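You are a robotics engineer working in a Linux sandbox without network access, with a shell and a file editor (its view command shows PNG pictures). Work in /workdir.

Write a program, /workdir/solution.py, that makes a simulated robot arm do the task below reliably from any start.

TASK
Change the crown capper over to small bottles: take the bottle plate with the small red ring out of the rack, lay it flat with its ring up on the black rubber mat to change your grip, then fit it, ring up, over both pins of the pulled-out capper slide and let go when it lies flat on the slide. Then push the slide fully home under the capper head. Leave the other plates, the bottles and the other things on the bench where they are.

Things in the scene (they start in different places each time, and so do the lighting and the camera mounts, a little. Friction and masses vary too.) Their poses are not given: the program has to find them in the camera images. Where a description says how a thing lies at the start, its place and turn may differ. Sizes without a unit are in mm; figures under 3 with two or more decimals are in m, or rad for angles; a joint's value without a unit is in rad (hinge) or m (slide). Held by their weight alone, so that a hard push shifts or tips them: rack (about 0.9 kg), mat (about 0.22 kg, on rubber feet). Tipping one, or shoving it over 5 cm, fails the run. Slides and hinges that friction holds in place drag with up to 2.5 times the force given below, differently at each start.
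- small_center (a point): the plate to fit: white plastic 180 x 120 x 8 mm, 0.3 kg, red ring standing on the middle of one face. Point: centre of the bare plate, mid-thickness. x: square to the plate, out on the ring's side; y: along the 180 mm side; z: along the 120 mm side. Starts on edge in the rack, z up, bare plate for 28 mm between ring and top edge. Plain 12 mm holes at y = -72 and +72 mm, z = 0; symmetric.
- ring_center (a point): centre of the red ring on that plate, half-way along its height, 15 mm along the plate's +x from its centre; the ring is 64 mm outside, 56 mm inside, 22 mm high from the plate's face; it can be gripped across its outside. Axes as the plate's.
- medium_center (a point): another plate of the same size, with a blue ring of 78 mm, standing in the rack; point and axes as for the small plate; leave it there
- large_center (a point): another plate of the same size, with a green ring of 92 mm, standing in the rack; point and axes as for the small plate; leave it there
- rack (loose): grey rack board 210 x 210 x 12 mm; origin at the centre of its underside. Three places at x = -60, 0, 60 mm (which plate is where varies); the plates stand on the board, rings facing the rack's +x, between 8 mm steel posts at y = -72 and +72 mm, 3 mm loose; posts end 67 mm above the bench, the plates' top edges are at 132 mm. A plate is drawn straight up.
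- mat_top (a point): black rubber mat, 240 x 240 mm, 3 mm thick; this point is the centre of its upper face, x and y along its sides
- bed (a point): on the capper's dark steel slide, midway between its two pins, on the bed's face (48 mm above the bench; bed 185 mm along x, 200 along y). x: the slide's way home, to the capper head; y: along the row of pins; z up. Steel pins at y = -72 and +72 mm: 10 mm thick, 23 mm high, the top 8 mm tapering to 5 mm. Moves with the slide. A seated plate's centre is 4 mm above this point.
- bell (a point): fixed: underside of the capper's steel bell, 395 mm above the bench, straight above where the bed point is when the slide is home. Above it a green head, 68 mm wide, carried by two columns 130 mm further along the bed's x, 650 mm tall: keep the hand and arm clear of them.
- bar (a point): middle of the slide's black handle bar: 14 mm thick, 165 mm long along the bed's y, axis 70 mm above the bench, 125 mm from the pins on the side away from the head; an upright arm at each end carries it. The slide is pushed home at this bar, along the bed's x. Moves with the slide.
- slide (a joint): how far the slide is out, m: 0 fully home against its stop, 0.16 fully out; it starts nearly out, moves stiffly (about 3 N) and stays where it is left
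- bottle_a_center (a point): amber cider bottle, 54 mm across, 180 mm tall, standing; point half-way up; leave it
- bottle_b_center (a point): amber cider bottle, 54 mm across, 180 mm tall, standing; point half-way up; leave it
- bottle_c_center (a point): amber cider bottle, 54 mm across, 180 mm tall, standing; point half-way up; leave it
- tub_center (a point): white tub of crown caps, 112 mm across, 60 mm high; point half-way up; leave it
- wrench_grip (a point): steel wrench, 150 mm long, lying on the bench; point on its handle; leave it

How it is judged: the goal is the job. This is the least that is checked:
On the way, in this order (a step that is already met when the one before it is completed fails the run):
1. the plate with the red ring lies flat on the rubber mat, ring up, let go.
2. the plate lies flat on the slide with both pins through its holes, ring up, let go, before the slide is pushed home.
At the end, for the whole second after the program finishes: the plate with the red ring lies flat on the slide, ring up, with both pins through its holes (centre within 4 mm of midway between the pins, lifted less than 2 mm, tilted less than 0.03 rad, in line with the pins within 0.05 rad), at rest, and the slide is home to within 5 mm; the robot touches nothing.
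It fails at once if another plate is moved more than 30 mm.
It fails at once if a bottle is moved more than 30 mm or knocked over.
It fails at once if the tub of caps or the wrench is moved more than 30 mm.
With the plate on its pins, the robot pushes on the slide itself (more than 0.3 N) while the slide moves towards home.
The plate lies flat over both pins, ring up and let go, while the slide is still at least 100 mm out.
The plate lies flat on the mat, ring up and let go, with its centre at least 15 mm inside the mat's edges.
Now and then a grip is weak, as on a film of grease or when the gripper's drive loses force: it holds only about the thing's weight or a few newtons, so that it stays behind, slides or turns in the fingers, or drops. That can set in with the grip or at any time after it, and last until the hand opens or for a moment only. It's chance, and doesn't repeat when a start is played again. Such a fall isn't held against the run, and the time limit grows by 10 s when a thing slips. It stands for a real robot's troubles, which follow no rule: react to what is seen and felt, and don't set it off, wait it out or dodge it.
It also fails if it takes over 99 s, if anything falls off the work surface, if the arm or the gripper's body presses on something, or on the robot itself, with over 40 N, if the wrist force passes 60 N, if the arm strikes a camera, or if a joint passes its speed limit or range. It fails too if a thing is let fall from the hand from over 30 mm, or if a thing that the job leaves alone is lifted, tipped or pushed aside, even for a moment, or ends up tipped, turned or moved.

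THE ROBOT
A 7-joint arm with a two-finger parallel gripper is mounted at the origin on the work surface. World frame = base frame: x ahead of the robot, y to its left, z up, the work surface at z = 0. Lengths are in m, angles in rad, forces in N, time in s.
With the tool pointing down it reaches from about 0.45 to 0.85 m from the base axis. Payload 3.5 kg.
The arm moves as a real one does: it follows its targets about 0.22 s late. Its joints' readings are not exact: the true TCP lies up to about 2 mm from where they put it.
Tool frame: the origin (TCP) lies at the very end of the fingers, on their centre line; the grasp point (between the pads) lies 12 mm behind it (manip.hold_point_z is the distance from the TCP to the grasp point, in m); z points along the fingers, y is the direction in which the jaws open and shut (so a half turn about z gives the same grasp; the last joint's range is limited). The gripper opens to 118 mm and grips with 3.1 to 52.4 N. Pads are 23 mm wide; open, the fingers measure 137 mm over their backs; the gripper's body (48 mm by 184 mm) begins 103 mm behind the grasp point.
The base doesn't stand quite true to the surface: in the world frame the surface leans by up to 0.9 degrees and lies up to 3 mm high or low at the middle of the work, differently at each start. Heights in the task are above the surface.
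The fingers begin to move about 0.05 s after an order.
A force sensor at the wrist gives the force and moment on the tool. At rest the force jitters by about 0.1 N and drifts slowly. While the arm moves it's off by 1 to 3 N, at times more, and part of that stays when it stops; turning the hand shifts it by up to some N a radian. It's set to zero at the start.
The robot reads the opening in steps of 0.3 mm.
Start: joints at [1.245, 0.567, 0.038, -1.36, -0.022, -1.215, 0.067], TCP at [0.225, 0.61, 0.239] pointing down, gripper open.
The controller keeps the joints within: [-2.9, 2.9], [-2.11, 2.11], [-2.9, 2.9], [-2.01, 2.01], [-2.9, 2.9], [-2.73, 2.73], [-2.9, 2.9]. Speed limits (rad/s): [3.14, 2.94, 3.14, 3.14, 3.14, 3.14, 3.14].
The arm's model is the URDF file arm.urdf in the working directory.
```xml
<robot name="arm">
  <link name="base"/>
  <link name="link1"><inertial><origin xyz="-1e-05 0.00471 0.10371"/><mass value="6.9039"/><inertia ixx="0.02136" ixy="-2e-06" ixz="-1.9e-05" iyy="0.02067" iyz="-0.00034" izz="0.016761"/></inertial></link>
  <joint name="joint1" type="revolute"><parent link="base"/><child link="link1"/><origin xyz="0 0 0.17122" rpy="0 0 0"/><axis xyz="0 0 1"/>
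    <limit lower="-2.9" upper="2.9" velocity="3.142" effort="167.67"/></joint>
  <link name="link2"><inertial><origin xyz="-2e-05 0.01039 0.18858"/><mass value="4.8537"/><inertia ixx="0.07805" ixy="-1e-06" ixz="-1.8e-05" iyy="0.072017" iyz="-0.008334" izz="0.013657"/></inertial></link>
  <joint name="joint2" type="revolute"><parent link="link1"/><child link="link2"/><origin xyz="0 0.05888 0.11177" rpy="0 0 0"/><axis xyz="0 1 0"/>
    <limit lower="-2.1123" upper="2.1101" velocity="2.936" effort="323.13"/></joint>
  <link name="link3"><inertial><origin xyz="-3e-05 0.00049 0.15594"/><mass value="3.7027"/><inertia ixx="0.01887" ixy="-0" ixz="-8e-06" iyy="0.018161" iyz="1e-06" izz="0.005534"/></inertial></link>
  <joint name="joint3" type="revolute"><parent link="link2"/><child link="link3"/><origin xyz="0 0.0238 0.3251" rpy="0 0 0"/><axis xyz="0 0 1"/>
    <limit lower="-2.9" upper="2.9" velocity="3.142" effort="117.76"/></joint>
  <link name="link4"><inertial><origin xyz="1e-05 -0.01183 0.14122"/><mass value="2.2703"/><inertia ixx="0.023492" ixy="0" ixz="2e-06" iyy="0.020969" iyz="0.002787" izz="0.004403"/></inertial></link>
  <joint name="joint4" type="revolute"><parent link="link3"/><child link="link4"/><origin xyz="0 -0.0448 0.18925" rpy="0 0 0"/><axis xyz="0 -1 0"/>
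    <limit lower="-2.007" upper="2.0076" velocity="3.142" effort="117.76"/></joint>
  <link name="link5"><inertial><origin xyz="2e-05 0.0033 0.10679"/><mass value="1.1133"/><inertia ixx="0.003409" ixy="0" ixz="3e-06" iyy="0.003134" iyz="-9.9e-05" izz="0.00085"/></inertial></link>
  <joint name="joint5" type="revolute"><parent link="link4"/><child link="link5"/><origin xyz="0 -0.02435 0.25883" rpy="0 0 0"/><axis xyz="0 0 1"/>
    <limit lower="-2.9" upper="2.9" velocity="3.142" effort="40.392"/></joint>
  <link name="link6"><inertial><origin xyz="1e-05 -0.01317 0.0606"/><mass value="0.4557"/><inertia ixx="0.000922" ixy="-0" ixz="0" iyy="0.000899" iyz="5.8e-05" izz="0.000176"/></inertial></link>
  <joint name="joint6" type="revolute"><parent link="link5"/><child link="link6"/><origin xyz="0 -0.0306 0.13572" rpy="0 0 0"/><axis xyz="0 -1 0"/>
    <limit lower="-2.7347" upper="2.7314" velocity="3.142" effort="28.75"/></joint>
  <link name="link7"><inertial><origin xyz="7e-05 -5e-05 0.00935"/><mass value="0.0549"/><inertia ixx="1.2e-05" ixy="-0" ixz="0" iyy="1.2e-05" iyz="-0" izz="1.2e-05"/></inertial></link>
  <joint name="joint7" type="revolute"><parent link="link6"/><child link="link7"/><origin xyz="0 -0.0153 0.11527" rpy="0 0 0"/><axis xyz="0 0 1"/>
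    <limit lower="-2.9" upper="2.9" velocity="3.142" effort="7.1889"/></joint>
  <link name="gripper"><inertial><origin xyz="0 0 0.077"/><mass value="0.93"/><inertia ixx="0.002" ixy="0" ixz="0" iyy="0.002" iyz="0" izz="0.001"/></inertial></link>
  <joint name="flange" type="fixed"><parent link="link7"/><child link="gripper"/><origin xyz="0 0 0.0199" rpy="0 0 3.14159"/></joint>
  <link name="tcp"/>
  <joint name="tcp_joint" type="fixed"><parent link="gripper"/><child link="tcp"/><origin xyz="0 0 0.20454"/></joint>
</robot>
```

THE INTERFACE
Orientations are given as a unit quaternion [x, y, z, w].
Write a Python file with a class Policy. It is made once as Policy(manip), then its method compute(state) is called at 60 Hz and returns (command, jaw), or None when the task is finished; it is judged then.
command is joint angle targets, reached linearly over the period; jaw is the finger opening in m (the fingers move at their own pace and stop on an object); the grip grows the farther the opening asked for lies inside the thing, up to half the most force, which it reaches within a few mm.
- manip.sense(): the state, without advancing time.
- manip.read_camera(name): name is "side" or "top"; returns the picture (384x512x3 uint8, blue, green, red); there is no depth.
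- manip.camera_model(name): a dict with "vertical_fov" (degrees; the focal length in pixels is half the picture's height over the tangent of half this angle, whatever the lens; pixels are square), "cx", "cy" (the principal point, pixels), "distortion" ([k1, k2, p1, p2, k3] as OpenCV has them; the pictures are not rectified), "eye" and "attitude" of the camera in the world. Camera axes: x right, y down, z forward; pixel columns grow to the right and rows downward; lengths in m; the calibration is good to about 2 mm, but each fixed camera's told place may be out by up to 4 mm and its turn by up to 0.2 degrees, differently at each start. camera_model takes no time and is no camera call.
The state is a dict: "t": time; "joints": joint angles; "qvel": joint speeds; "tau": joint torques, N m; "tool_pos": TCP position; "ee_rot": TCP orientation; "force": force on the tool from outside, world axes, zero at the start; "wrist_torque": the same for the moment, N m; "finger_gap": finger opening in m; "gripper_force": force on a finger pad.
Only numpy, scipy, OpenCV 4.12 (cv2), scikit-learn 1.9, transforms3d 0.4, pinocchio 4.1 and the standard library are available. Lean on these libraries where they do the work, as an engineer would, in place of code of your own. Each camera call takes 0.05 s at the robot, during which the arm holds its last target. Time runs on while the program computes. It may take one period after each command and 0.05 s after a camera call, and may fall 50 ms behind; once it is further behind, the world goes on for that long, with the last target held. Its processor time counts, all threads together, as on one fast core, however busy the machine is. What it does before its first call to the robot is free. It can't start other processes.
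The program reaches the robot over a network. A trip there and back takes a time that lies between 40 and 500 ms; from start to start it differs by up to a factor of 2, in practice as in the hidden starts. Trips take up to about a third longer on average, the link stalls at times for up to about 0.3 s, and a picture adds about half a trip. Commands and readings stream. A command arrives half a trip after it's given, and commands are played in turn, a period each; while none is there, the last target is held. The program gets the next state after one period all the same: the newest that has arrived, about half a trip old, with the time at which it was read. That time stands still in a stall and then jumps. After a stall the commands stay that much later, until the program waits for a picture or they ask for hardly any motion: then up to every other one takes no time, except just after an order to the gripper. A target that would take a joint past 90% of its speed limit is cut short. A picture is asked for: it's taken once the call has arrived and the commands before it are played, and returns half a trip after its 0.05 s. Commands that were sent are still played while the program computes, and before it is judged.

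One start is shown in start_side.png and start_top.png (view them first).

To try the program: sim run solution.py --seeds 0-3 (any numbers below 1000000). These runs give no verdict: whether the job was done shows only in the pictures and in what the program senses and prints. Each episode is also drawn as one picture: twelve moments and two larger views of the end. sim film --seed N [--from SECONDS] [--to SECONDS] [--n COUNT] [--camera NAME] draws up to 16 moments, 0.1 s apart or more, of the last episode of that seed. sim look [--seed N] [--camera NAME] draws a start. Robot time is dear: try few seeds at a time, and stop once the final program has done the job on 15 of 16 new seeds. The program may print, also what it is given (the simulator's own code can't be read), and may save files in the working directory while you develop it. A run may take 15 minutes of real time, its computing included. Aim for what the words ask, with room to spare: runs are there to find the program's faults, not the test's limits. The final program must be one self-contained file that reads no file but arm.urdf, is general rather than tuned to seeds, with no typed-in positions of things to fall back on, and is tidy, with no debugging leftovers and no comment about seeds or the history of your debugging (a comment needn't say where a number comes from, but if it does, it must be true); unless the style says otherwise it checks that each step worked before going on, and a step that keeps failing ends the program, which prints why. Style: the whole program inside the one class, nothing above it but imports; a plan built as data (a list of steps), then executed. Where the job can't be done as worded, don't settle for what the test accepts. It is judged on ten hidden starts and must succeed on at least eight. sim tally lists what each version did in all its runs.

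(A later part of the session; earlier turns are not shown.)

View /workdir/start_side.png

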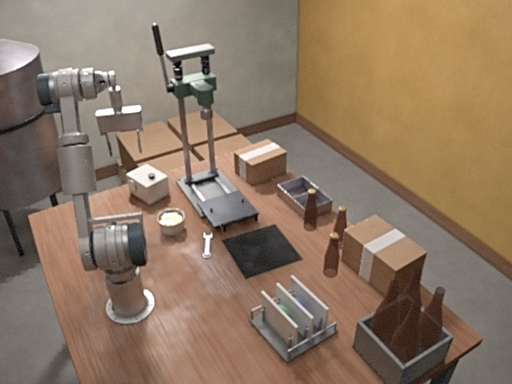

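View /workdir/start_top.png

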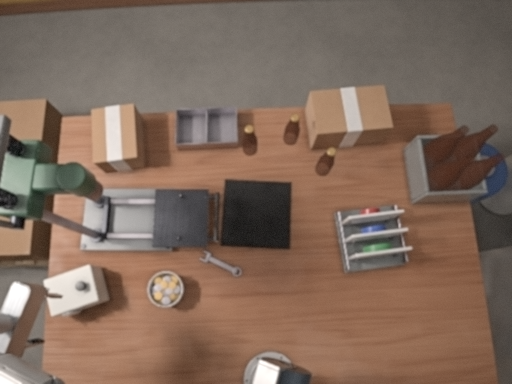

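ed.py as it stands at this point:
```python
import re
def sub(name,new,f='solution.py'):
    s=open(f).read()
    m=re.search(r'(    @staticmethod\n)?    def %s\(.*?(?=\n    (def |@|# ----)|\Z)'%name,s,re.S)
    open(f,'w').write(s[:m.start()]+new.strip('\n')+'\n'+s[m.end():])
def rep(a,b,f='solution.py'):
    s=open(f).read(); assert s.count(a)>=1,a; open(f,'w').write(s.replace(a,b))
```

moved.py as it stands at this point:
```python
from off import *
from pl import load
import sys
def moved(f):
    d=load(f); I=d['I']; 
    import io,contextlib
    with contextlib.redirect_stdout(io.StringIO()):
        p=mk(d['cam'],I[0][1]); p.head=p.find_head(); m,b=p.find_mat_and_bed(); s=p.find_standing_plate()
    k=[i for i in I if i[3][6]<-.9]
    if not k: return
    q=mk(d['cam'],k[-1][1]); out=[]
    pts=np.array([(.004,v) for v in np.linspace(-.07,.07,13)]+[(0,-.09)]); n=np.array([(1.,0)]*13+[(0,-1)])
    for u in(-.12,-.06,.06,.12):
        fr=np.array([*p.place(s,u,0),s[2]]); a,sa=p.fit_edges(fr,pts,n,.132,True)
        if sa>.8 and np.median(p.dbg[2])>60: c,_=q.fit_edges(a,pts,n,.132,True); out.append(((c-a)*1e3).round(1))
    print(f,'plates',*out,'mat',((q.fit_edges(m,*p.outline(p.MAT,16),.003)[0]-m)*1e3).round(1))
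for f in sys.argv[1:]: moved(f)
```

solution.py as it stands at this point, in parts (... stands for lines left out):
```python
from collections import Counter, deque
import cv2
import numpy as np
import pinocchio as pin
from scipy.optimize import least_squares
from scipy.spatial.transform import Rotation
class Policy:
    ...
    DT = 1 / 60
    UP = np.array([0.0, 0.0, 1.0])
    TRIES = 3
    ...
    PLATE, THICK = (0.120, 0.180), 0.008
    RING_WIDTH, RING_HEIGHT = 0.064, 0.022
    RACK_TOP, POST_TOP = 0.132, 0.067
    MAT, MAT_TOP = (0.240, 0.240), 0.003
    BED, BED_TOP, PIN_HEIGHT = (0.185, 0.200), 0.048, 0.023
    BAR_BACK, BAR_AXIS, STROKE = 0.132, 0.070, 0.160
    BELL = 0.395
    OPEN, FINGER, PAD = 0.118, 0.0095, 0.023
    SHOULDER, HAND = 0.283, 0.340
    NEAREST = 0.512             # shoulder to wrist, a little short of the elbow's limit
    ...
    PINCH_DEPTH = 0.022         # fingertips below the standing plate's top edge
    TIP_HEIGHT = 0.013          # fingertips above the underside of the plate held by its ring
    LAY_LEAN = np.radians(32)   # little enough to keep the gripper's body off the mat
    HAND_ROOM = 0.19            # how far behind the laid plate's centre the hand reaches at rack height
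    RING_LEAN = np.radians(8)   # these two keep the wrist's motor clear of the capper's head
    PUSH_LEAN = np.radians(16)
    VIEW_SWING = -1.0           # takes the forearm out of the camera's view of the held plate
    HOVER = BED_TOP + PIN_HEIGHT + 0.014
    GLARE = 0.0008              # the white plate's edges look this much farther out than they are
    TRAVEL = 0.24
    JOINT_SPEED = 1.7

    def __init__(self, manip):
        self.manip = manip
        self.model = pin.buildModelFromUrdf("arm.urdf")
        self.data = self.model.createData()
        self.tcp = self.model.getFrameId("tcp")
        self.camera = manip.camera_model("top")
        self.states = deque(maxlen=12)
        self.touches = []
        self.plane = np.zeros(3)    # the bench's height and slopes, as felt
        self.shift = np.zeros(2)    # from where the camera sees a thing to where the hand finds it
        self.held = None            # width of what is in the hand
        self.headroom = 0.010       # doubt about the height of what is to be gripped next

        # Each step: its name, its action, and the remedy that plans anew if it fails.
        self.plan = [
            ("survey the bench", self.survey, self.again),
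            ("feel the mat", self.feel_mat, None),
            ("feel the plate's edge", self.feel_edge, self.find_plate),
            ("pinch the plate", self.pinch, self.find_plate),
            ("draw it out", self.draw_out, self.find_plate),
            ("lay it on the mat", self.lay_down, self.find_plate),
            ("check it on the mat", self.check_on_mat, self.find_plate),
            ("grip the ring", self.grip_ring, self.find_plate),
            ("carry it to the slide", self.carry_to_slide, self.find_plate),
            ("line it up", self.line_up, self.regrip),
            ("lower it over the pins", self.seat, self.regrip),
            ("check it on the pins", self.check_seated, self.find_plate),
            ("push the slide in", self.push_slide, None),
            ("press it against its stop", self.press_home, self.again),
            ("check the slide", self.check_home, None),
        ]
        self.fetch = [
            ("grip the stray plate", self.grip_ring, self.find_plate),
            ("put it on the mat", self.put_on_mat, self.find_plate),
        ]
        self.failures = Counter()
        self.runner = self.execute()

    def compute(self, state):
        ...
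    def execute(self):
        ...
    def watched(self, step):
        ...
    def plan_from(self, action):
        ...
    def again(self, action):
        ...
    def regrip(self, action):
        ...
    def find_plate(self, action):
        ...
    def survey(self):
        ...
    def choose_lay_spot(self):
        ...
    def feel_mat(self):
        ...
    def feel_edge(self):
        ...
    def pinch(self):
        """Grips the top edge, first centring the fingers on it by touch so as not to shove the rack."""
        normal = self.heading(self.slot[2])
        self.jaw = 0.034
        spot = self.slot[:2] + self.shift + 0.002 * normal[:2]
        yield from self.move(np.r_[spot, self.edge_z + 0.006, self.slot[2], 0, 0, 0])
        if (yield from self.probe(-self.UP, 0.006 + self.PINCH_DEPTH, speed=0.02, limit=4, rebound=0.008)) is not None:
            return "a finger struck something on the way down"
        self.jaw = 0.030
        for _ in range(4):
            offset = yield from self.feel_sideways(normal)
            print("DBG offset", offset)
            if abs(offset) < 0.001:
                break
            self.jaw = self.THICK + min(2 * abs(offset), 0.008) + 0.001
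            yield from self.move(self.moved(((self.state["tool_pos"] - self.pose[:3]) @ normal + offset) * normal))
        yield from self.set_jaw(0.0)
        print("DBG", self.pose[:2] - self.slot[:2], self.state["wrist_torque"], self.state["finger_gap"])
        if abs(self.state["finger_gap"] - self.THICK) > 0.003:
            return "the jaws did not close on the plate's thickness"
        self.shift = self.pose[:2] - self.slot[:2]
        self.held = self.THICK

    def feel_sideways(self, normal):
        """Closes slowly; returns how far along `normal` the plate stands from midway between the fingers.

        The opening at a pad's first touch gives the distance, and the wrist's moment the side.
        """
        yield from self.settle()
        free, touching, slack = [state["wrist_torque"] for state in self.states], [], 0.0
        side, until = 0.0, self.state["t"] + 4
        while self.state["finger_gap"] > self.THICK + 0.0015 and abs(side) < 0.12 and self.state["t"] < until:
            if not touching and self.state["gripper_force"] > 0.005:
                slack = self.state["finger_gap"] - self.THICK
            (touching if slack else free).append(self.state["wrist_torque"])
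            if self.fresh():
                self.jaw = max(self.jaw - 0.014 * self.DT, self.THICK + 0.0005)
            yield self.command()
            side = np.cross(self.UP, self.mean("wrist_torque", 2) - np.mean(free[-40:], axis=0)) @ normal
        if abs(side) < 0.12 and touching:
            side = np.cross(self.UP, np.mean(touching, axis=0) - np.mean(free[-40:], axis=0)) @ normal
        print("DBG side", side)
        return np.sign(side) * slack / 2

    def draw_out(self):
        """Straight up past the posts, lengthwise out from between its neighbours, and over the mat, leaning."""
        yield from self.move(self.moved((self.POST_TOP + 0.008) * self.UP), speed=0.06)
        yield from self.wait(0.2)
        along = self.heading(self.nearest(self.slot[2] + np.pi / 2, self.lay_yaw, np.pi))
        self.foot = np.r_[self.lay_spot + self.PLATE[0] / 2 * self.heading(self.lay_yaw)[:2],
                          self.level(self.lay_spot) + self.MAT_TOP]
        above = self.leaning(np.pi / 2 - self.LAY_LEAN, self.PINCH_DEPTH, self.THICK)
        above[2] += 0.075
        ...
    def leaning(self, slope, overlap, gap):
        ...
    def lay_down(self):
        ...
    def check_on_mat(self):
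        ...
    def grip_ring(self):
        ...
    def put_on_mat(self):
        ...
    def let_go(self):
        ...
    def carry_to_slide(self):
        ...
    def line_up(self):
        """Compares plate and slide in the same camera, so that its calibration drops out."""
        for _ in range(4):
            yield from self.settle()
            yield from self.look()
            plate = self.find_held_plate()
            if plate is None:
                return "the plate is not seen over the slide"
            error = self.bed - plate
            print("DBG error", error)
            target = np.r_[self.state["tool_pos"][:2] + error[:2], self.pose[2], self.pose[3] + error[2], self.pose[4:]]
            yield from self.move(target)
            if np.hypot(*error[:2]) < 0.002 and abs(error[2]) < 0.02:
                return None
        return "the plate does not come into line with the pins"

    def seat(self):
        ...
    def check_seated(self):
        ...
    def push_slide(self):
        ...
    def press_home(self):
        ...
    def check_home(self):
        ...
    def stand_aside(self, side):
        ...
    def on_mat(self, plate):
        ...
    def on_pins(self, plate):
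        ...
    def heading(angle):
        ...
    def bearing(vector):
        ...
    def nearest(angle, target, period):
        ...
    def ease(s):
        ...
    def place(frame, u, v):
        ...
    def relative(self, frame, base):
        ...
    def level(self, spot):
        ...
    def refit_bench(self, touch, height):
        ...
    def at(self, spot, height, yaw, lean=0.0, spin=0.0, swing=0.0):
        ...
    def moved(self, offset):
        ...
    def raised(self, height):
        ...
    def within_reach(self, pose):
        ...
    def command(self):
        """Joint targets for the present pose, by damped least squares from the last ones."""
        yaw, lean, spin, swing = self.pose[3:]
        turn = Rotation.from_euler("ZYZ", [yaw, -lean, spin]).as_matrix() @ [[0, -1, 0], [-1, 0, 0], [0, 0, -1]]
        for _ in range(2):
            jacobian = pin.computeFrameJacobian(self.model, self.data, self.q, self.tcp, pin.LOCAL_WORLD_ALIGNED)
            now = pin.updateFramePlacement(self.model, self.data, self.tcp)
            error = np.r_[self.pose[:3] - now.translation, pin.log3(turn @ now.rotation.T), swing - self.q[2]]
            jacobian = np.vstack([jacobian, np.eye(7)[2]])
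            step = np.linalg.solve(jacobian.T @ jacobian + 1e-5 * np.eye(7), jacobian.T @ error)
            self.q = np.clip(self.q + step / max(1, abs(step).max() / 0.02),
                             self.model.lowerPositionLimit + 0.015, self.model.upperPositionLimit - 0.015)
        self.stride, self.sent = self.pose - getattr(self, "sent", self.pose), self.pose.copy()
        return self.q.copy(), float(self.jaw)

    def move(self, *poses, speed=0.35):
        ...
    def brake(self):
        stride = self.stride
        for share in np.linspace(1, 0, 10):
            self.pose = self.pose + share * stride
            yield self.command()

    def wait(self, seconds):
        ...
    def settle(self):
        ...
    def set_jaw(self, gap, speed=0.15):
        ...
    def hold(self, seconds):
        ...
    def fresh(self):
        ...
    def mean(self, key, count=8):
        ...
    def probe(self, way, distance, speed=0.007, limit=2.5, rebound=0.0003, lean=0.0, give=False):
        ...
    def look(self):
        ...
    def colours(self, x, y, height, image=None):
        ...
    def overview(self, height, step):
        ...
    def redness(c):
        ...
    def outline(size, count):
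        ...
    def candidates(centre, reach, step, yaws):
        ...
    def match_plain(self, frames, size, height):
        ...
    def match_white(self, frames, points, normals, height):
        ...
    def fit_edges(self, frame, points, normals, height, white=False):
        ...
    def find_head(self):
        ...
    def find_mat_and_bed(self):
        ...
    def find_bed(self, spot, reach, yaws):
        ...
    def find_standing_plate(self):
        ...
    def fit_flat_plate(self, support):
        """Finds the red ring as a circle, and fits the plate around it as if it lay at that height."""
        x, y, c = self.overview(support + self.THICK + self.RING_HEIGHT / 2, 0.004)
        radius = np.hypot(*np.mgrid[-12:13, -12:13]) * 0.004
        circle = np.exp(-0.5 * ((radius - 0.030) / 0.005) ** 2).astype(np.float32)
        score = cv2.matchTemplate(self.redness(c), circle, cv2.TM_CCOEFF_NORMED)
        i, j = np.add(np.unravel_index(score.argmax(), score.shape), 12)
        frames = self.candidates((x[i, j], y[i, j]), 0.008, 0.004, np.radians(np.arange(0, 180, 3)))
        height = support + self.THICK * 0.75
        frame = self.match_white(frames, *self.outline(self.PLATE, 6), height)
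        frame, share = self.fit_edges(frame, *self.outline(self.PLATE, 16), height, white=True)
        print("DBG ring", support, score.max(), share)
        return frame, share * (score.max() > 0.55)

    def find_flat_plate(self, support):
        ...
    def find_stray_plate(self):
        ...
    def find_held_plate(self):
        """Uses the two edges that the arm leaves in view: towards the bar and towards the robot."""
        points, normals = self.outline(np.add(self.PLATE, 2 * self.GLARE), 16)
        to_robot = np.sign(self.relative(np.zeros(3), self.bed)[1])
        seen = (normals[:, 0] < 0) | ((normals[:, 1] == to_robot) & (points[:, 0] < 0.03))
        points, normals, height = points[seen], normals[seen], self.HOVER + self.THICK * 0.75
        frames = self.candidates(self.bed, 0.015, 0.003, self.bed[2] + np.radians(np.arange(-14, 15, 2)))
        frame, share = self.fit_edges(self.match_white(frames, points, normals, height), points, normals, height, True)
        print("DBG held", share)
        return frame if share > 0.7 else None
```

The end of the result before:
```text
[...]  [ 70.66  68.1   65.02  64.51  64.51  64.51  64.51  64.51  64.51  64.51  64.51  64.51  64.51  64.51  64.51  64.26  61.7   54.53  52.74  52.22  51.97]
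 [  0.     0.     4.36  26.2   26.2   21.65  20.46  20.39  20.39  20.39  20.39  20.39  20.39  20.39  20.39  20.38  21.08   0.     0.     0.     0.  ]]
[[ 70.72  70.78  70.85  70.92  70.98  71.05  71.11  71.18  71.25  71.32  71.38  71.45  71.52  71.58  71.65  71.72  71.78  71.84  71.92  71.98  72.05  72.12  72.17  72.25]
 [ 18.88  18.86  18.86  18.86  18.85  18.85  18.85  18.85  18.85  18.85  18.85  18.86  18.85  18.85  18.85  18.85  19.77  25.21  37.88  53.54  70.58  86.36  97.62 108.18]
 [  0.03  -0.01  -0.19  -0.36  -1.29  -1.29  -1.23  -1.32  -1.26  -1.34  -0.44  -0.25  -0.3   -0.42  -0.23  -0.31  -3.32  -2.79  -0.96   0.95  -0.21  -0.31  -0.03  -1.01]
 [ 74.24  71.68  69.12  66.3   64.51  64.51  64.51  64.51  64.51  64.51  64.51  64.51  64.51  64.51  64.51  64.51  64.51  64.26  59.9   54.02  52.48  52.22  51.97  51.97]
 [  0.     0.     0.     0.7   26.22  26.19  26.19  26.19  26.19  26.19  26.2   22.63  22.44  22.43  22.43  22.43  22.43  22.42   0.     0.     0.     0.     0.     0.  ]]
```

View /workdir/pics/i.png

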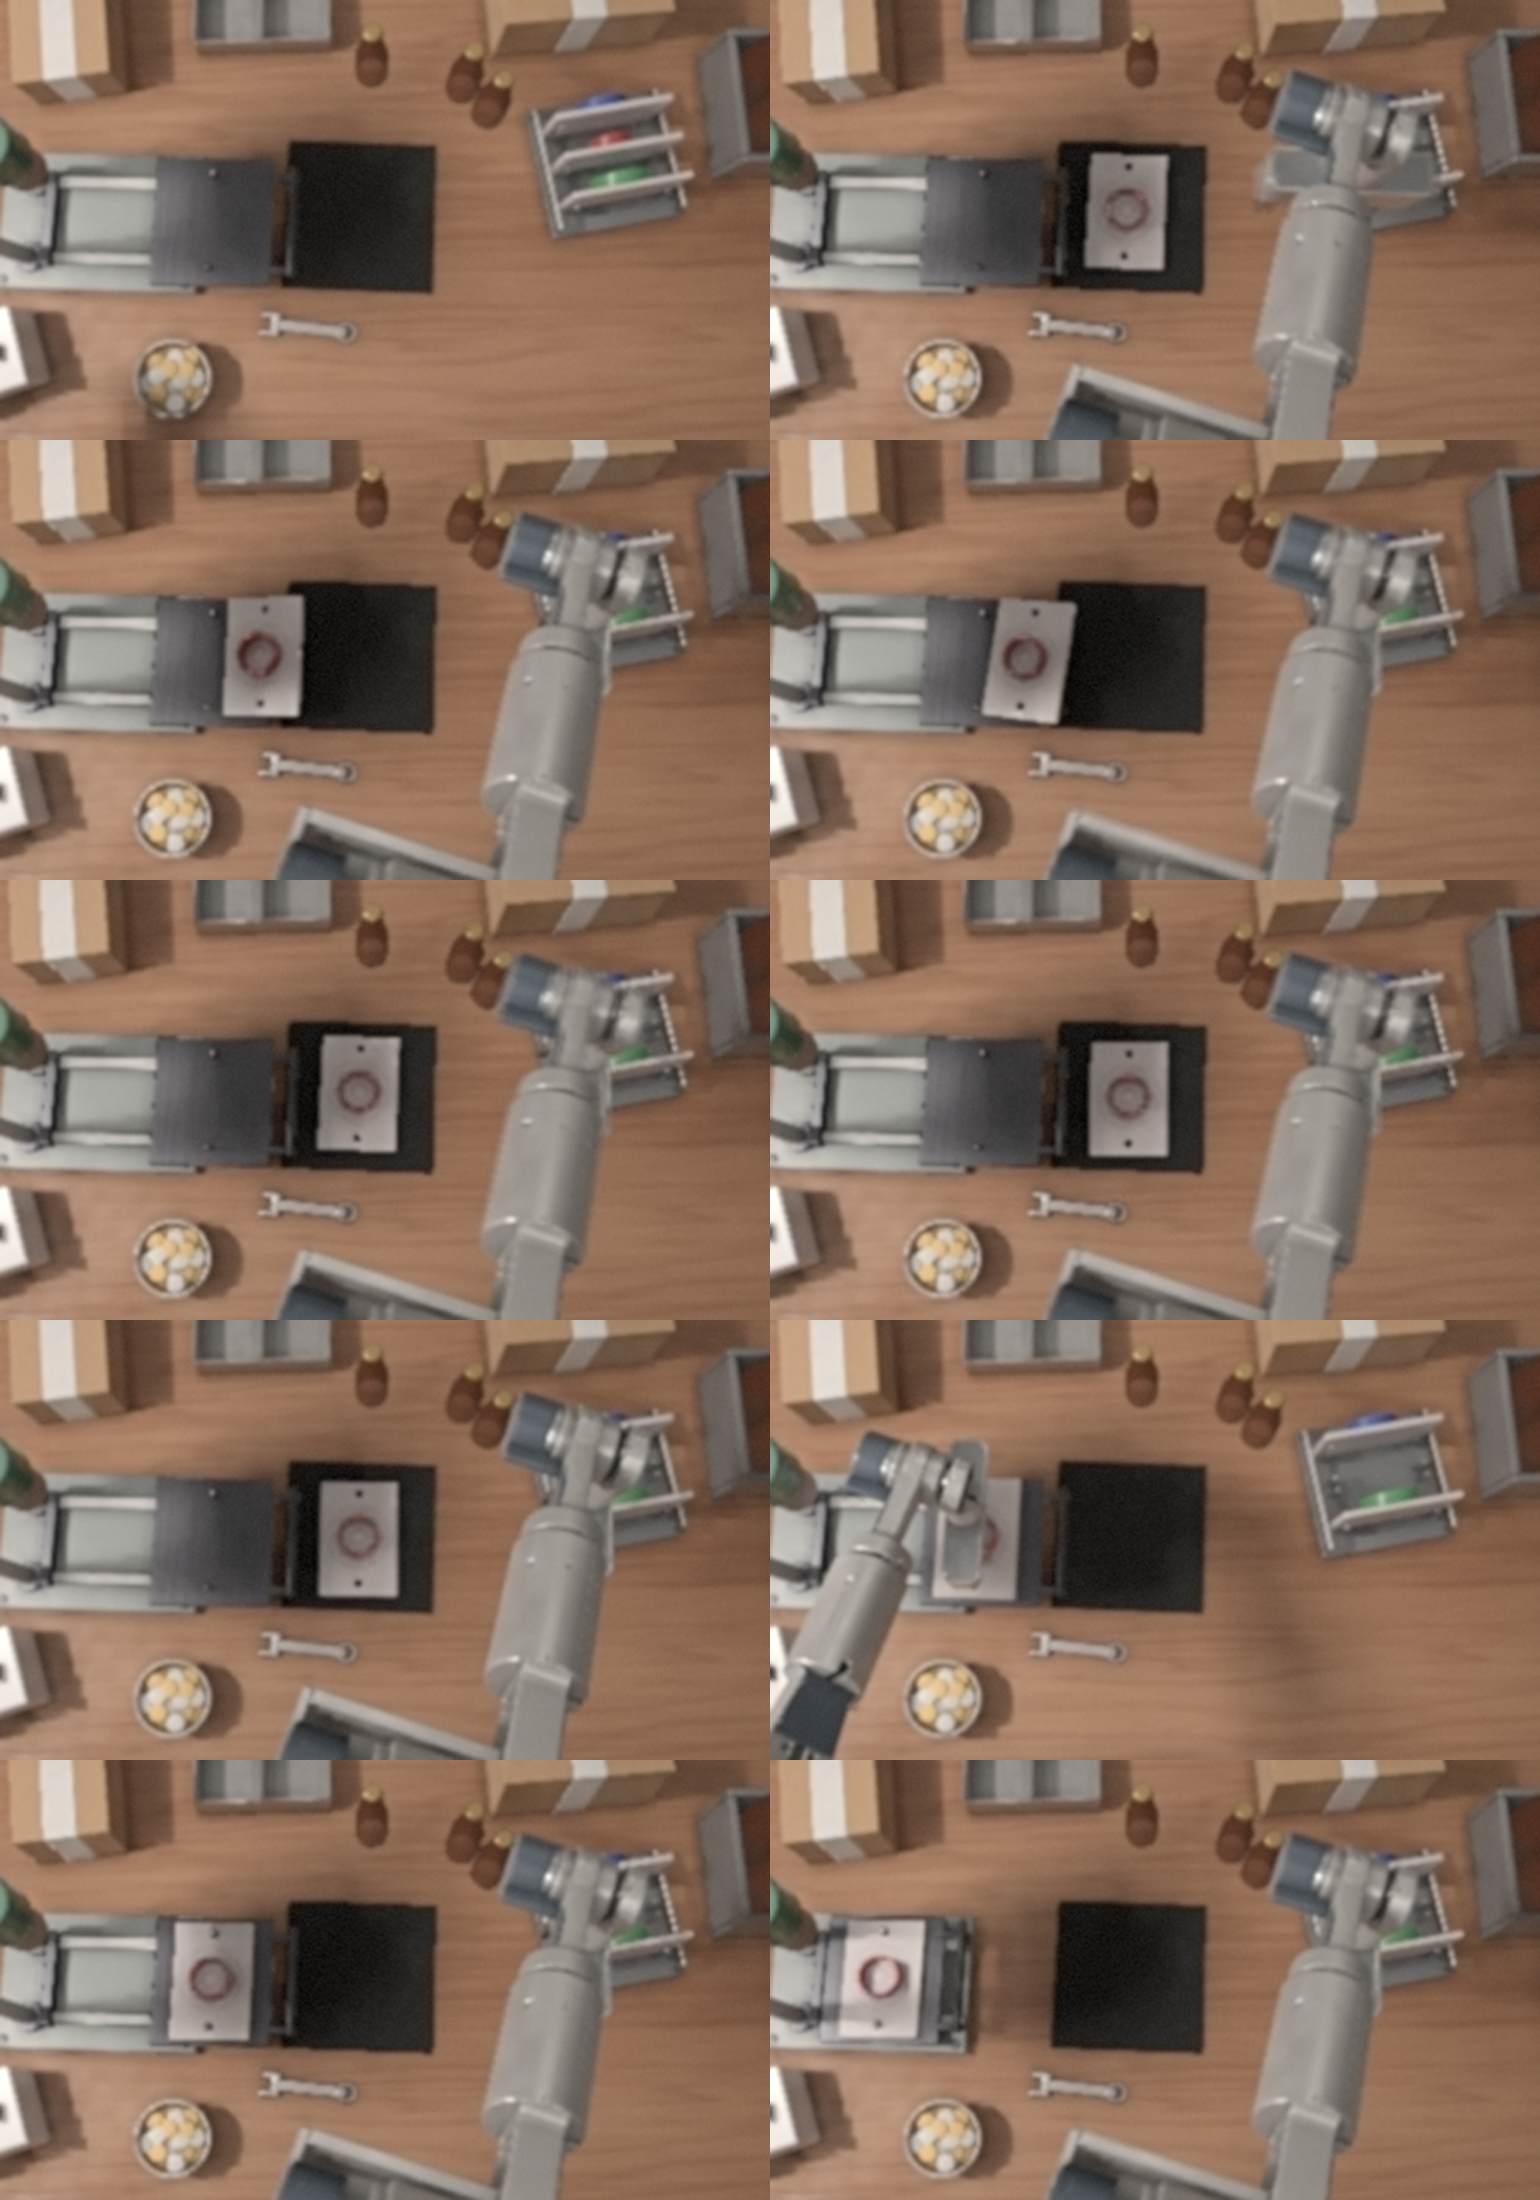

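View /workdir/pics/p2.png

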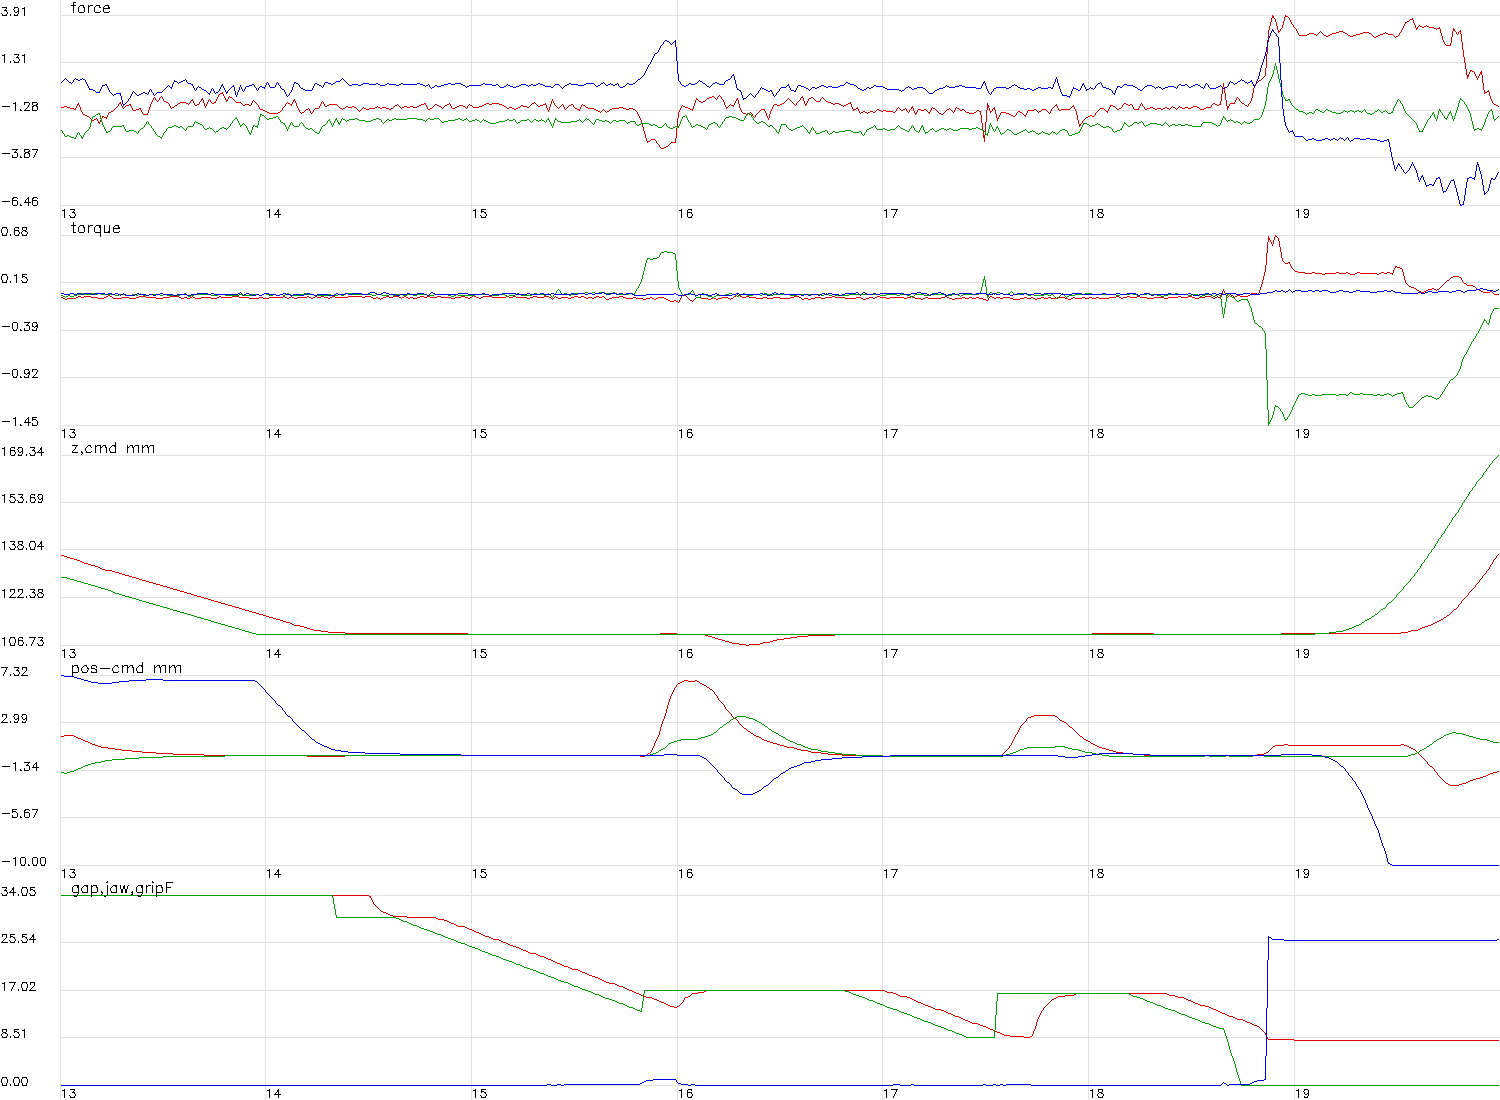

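```bash
cd /workdir; python3 - <<'E'
from ed import *
sub('feel_sideways','''
    def feel_sideways(self, normal):
        """Closes slowly; returns how far along `normal` the plate stands from midway between the fingers.

        The opening at a pad's first touch gives the distance, and the wrist's moment the side.
        """
        yield from self.settle()
        free = deque((state["wrist_torque"] for state in self.states), maxlen=30)
        until = self.state["t"] + 4
        while self.state["gripper_force"] < 0.005:
            if self.state["finger_gap"] < self.THICK + 0.002 or self.state["t"] > until:
                return 0.0
            free.append(self.state["wrist_torque"])
            if self.fresh():
                self.jaw = max(self.jaw - 0.014 * self.DT, self.THICK + 0.0005)
            yield self.command()
        slack = max(0.0, self.state["finger_gap"] - self.THICK)
        touching = []
        for _ in range(24):
            yield self.command()
            touching.append(self.state["wrist_torque"])
        side = np.cross(self.UP, np.mean(touching, axis=0) - np.mean(free, axis=0)) @ normal
        print("DBG side", side, slack)
        return np.sign(side) * slack / 2
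''')
rep("if abs(offset) < 0.001:","if abs(offset) < 0.0012:")
rep("self.jaw = self.THICK + min(2 * abs(offset), 0.008) + 0.001","self.jaw = min(self.THICK + 4 * abs(offset) + 0.001, 0.030)")
rep("for _ in range(4):\n            offset","for _ in range(3):\n            offset")
rep('''        frame, share = self.fit_edges(frame, *self.outline(self.PLATE, 16), height, white=True)''','''        frame, share = self.fit_edges(frame, *self.outline(self.PLATE_SEEN, 16), height, white=True)''')
rep("np.add(self.PLATE, 2 * self.GLARE)","self.PLATE_SEEN")
rep("    GLARE = 0.0008              # the white plate's edges look this much farther out than they are\n","    PLATE_SEEN = (0.1216, 0.1816)   # glare makes the white plate look this large\n")
rep('''        self.stride, self.sent = self.pose - getattr(self, "sent", self.pose), self.pose.copy()
''','''        self.sent.append(self.pose.copy())
''')
rep("        stride = self.stride\n","        stride = self.sent[-1] - self.sent[0]\n")
rep("        self.touches = []\n","        self.sent = deque(maxlen=2)\n        self.touches = []\n")
E
mk(){ (cat solution.py devtail.py inj.py; echo "STEP='$2';DELAY=$3;OFF=$4") > $1.py; }
mk ic none 0 "[.004,.003]"; sim run ic.py --seeds 31,33 | grep -v "touch\|held\|ring 0\|standing"; python3 moved.py $(ls -t logs/* | head -2)
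```

```text
seed 31: ran (89.0 s, 0.28 s of it while the program computed)
  peaks (forces smoothed over 0.04 s; joint_speed as a share of its limit): {'wrist_N': 22.24, 'joint_speed': 0.54}
  printed:
      0.0 s: survey the bench
    DBG [ 0.5413 -0.0281  0.0951] [0.5477 0.2493 1.5708] [ 0.5407 -0.3532  0.2129] [0.0014 0.    ] [0.0741 0.035 ]
      0.4 s: feel the mat
      5.8 s: feel the plate's edge
     11.7 s: pinch the plate
    DBG side -0.006751263002898554 0.015295999999999997
    DBG offset -0.0076479999999999985
    DBG offset 0.0
    DBG [-0.0056 -0.0012] [ 0.0607 -0.4447  0.0258] 0.007936
     18.8 s: draw it out
     19.9 s: could not draw it out: the plate slipped out of the fingers
     22.5 s: feel the plate's edge
     27.8 s: pinch the plate
    DBG side -0.011660357794876838 0.002239999999999999
    DBG offset -0.0011199999999999995
    DBG [-0.0036 -0.0008] [-0.024  -0.2555  0.004 ] 0.007936
     33.2 s: draw it out
     37.1 s: lay it on the mat
    DBG slid 0.0037905465805184004 False
     44.0 s: check it on the mat
    DBG [ 0.5461 -0.0213  1.644 ] [0.5461 0.2483 1.575 ]
     46.0 s: grip the ring
     51.8 s: carry it to the slide
     53.7 s: line it up
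    DBG error [-0.0027  0.0001 -0.0051]
    DBG error [0.0006 0.0006 0.0017]
     56.1 s: lower it over the pins
    DBG proud 0.021596780702120524 [0.0001 0.    ]
    DBG proud 0.02193195654399134 [-0.0001  0.0043]
    DBG proud 0.021659311120971997 [ 0.     -0.0034]
    DBG proud -0.0008757044433788594 [-0.0034 -0.0011]
     71.1 s: check it on the pins
    DBG seated [0.5475 0.2505 1.5674] [0.5461 0.2483 1.575 ]
     73.8 s: push the slide in
     80.2 s: press it against its stop
    DBG travel 0.15999454282296652
     84.9 s: check the slide
    DBG home 0.15652739896314763 -0.001221161515849401 -0.003970630087692273
    Done: the plate is on its pins and the slide is home.
    logs/220985916.pkl
seed 33: ran (68.99 s, 0.17 s of it while the program computed)
  peaks (forces smoothed over 0.04 s; joint_speed as a share of its limit): {'wrist_N': 26.49, 'joint_speed': 0.54}
  printed:
      0.0 s: survey the bench
    DBG [ 0.5443 -0.0514 -0.0209] [0.5364 0.2942 1.4892] [ 0.4747 -0.3566 -0.1594] [0.0201 0.    ] [0.1281 0.035 ]
      0.4 s: feel the mat
      6.0 s: feel the plate's edge
     11.5 s: pinch the plate
    DBG offset 0.0
    DBG [ 0.002  -0.0003] [-0.0922  0.0901  0.0433] 0.007936
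     16.5 s: draw it out
     20.7 s: lay it on the mat
    DBG slid 0.0006781283096461468 False
     27.7 s: check it on the mat
    DBG [ 0.5432 -0.0314  1.5408] [0.5367 0.295  1.4878]
     29.8 s: grip the ring
     35.6 s: carry it to the slide
     37.5 s: line it up
    DBG error [-0.0018 -0.0002  0.0021]
     38.9 s: lower it over the pins
    DBG proud 0.02219892947246513 [0.     0.0002]
    DBG proud 0.022349800342367457 [0.0002 0.0043]
    DBG proud -0.00046345276944245034 [-0.0023 -0.0033]
     50.8 s: check it on the pins
    DBG seated [0.5382 0.2947 1.4912] [0.5367 0.295  1.4878]
     53.7 s: push the slide in
     60.2 s: press it against its stop
    DBG travel 0.15912795130893867
     64.7 s: check the slide
    DBG home 0.15504836492490193 -0.0013316738504319456 0.003096151755112686
    Done: the plate is on its pins and the slide is home.
    logs/220927577.pkl
seed 31 drawn, picture: /workdir/pics/film_73_31.png
seed 33 drawn, picture: /workdir/pics/film_73_33.png
2 run
logs/220985916.pkl plates [-0.   0.2  0.7] [-0.1  0.2 -0.6] mat [0.2 0.2 1.7]
logs/220927577.pkl plates [ 0.  -0.1  0.2] [0.1 0.1 0.1] mat [ 0.2 -0.1  1.3]
```

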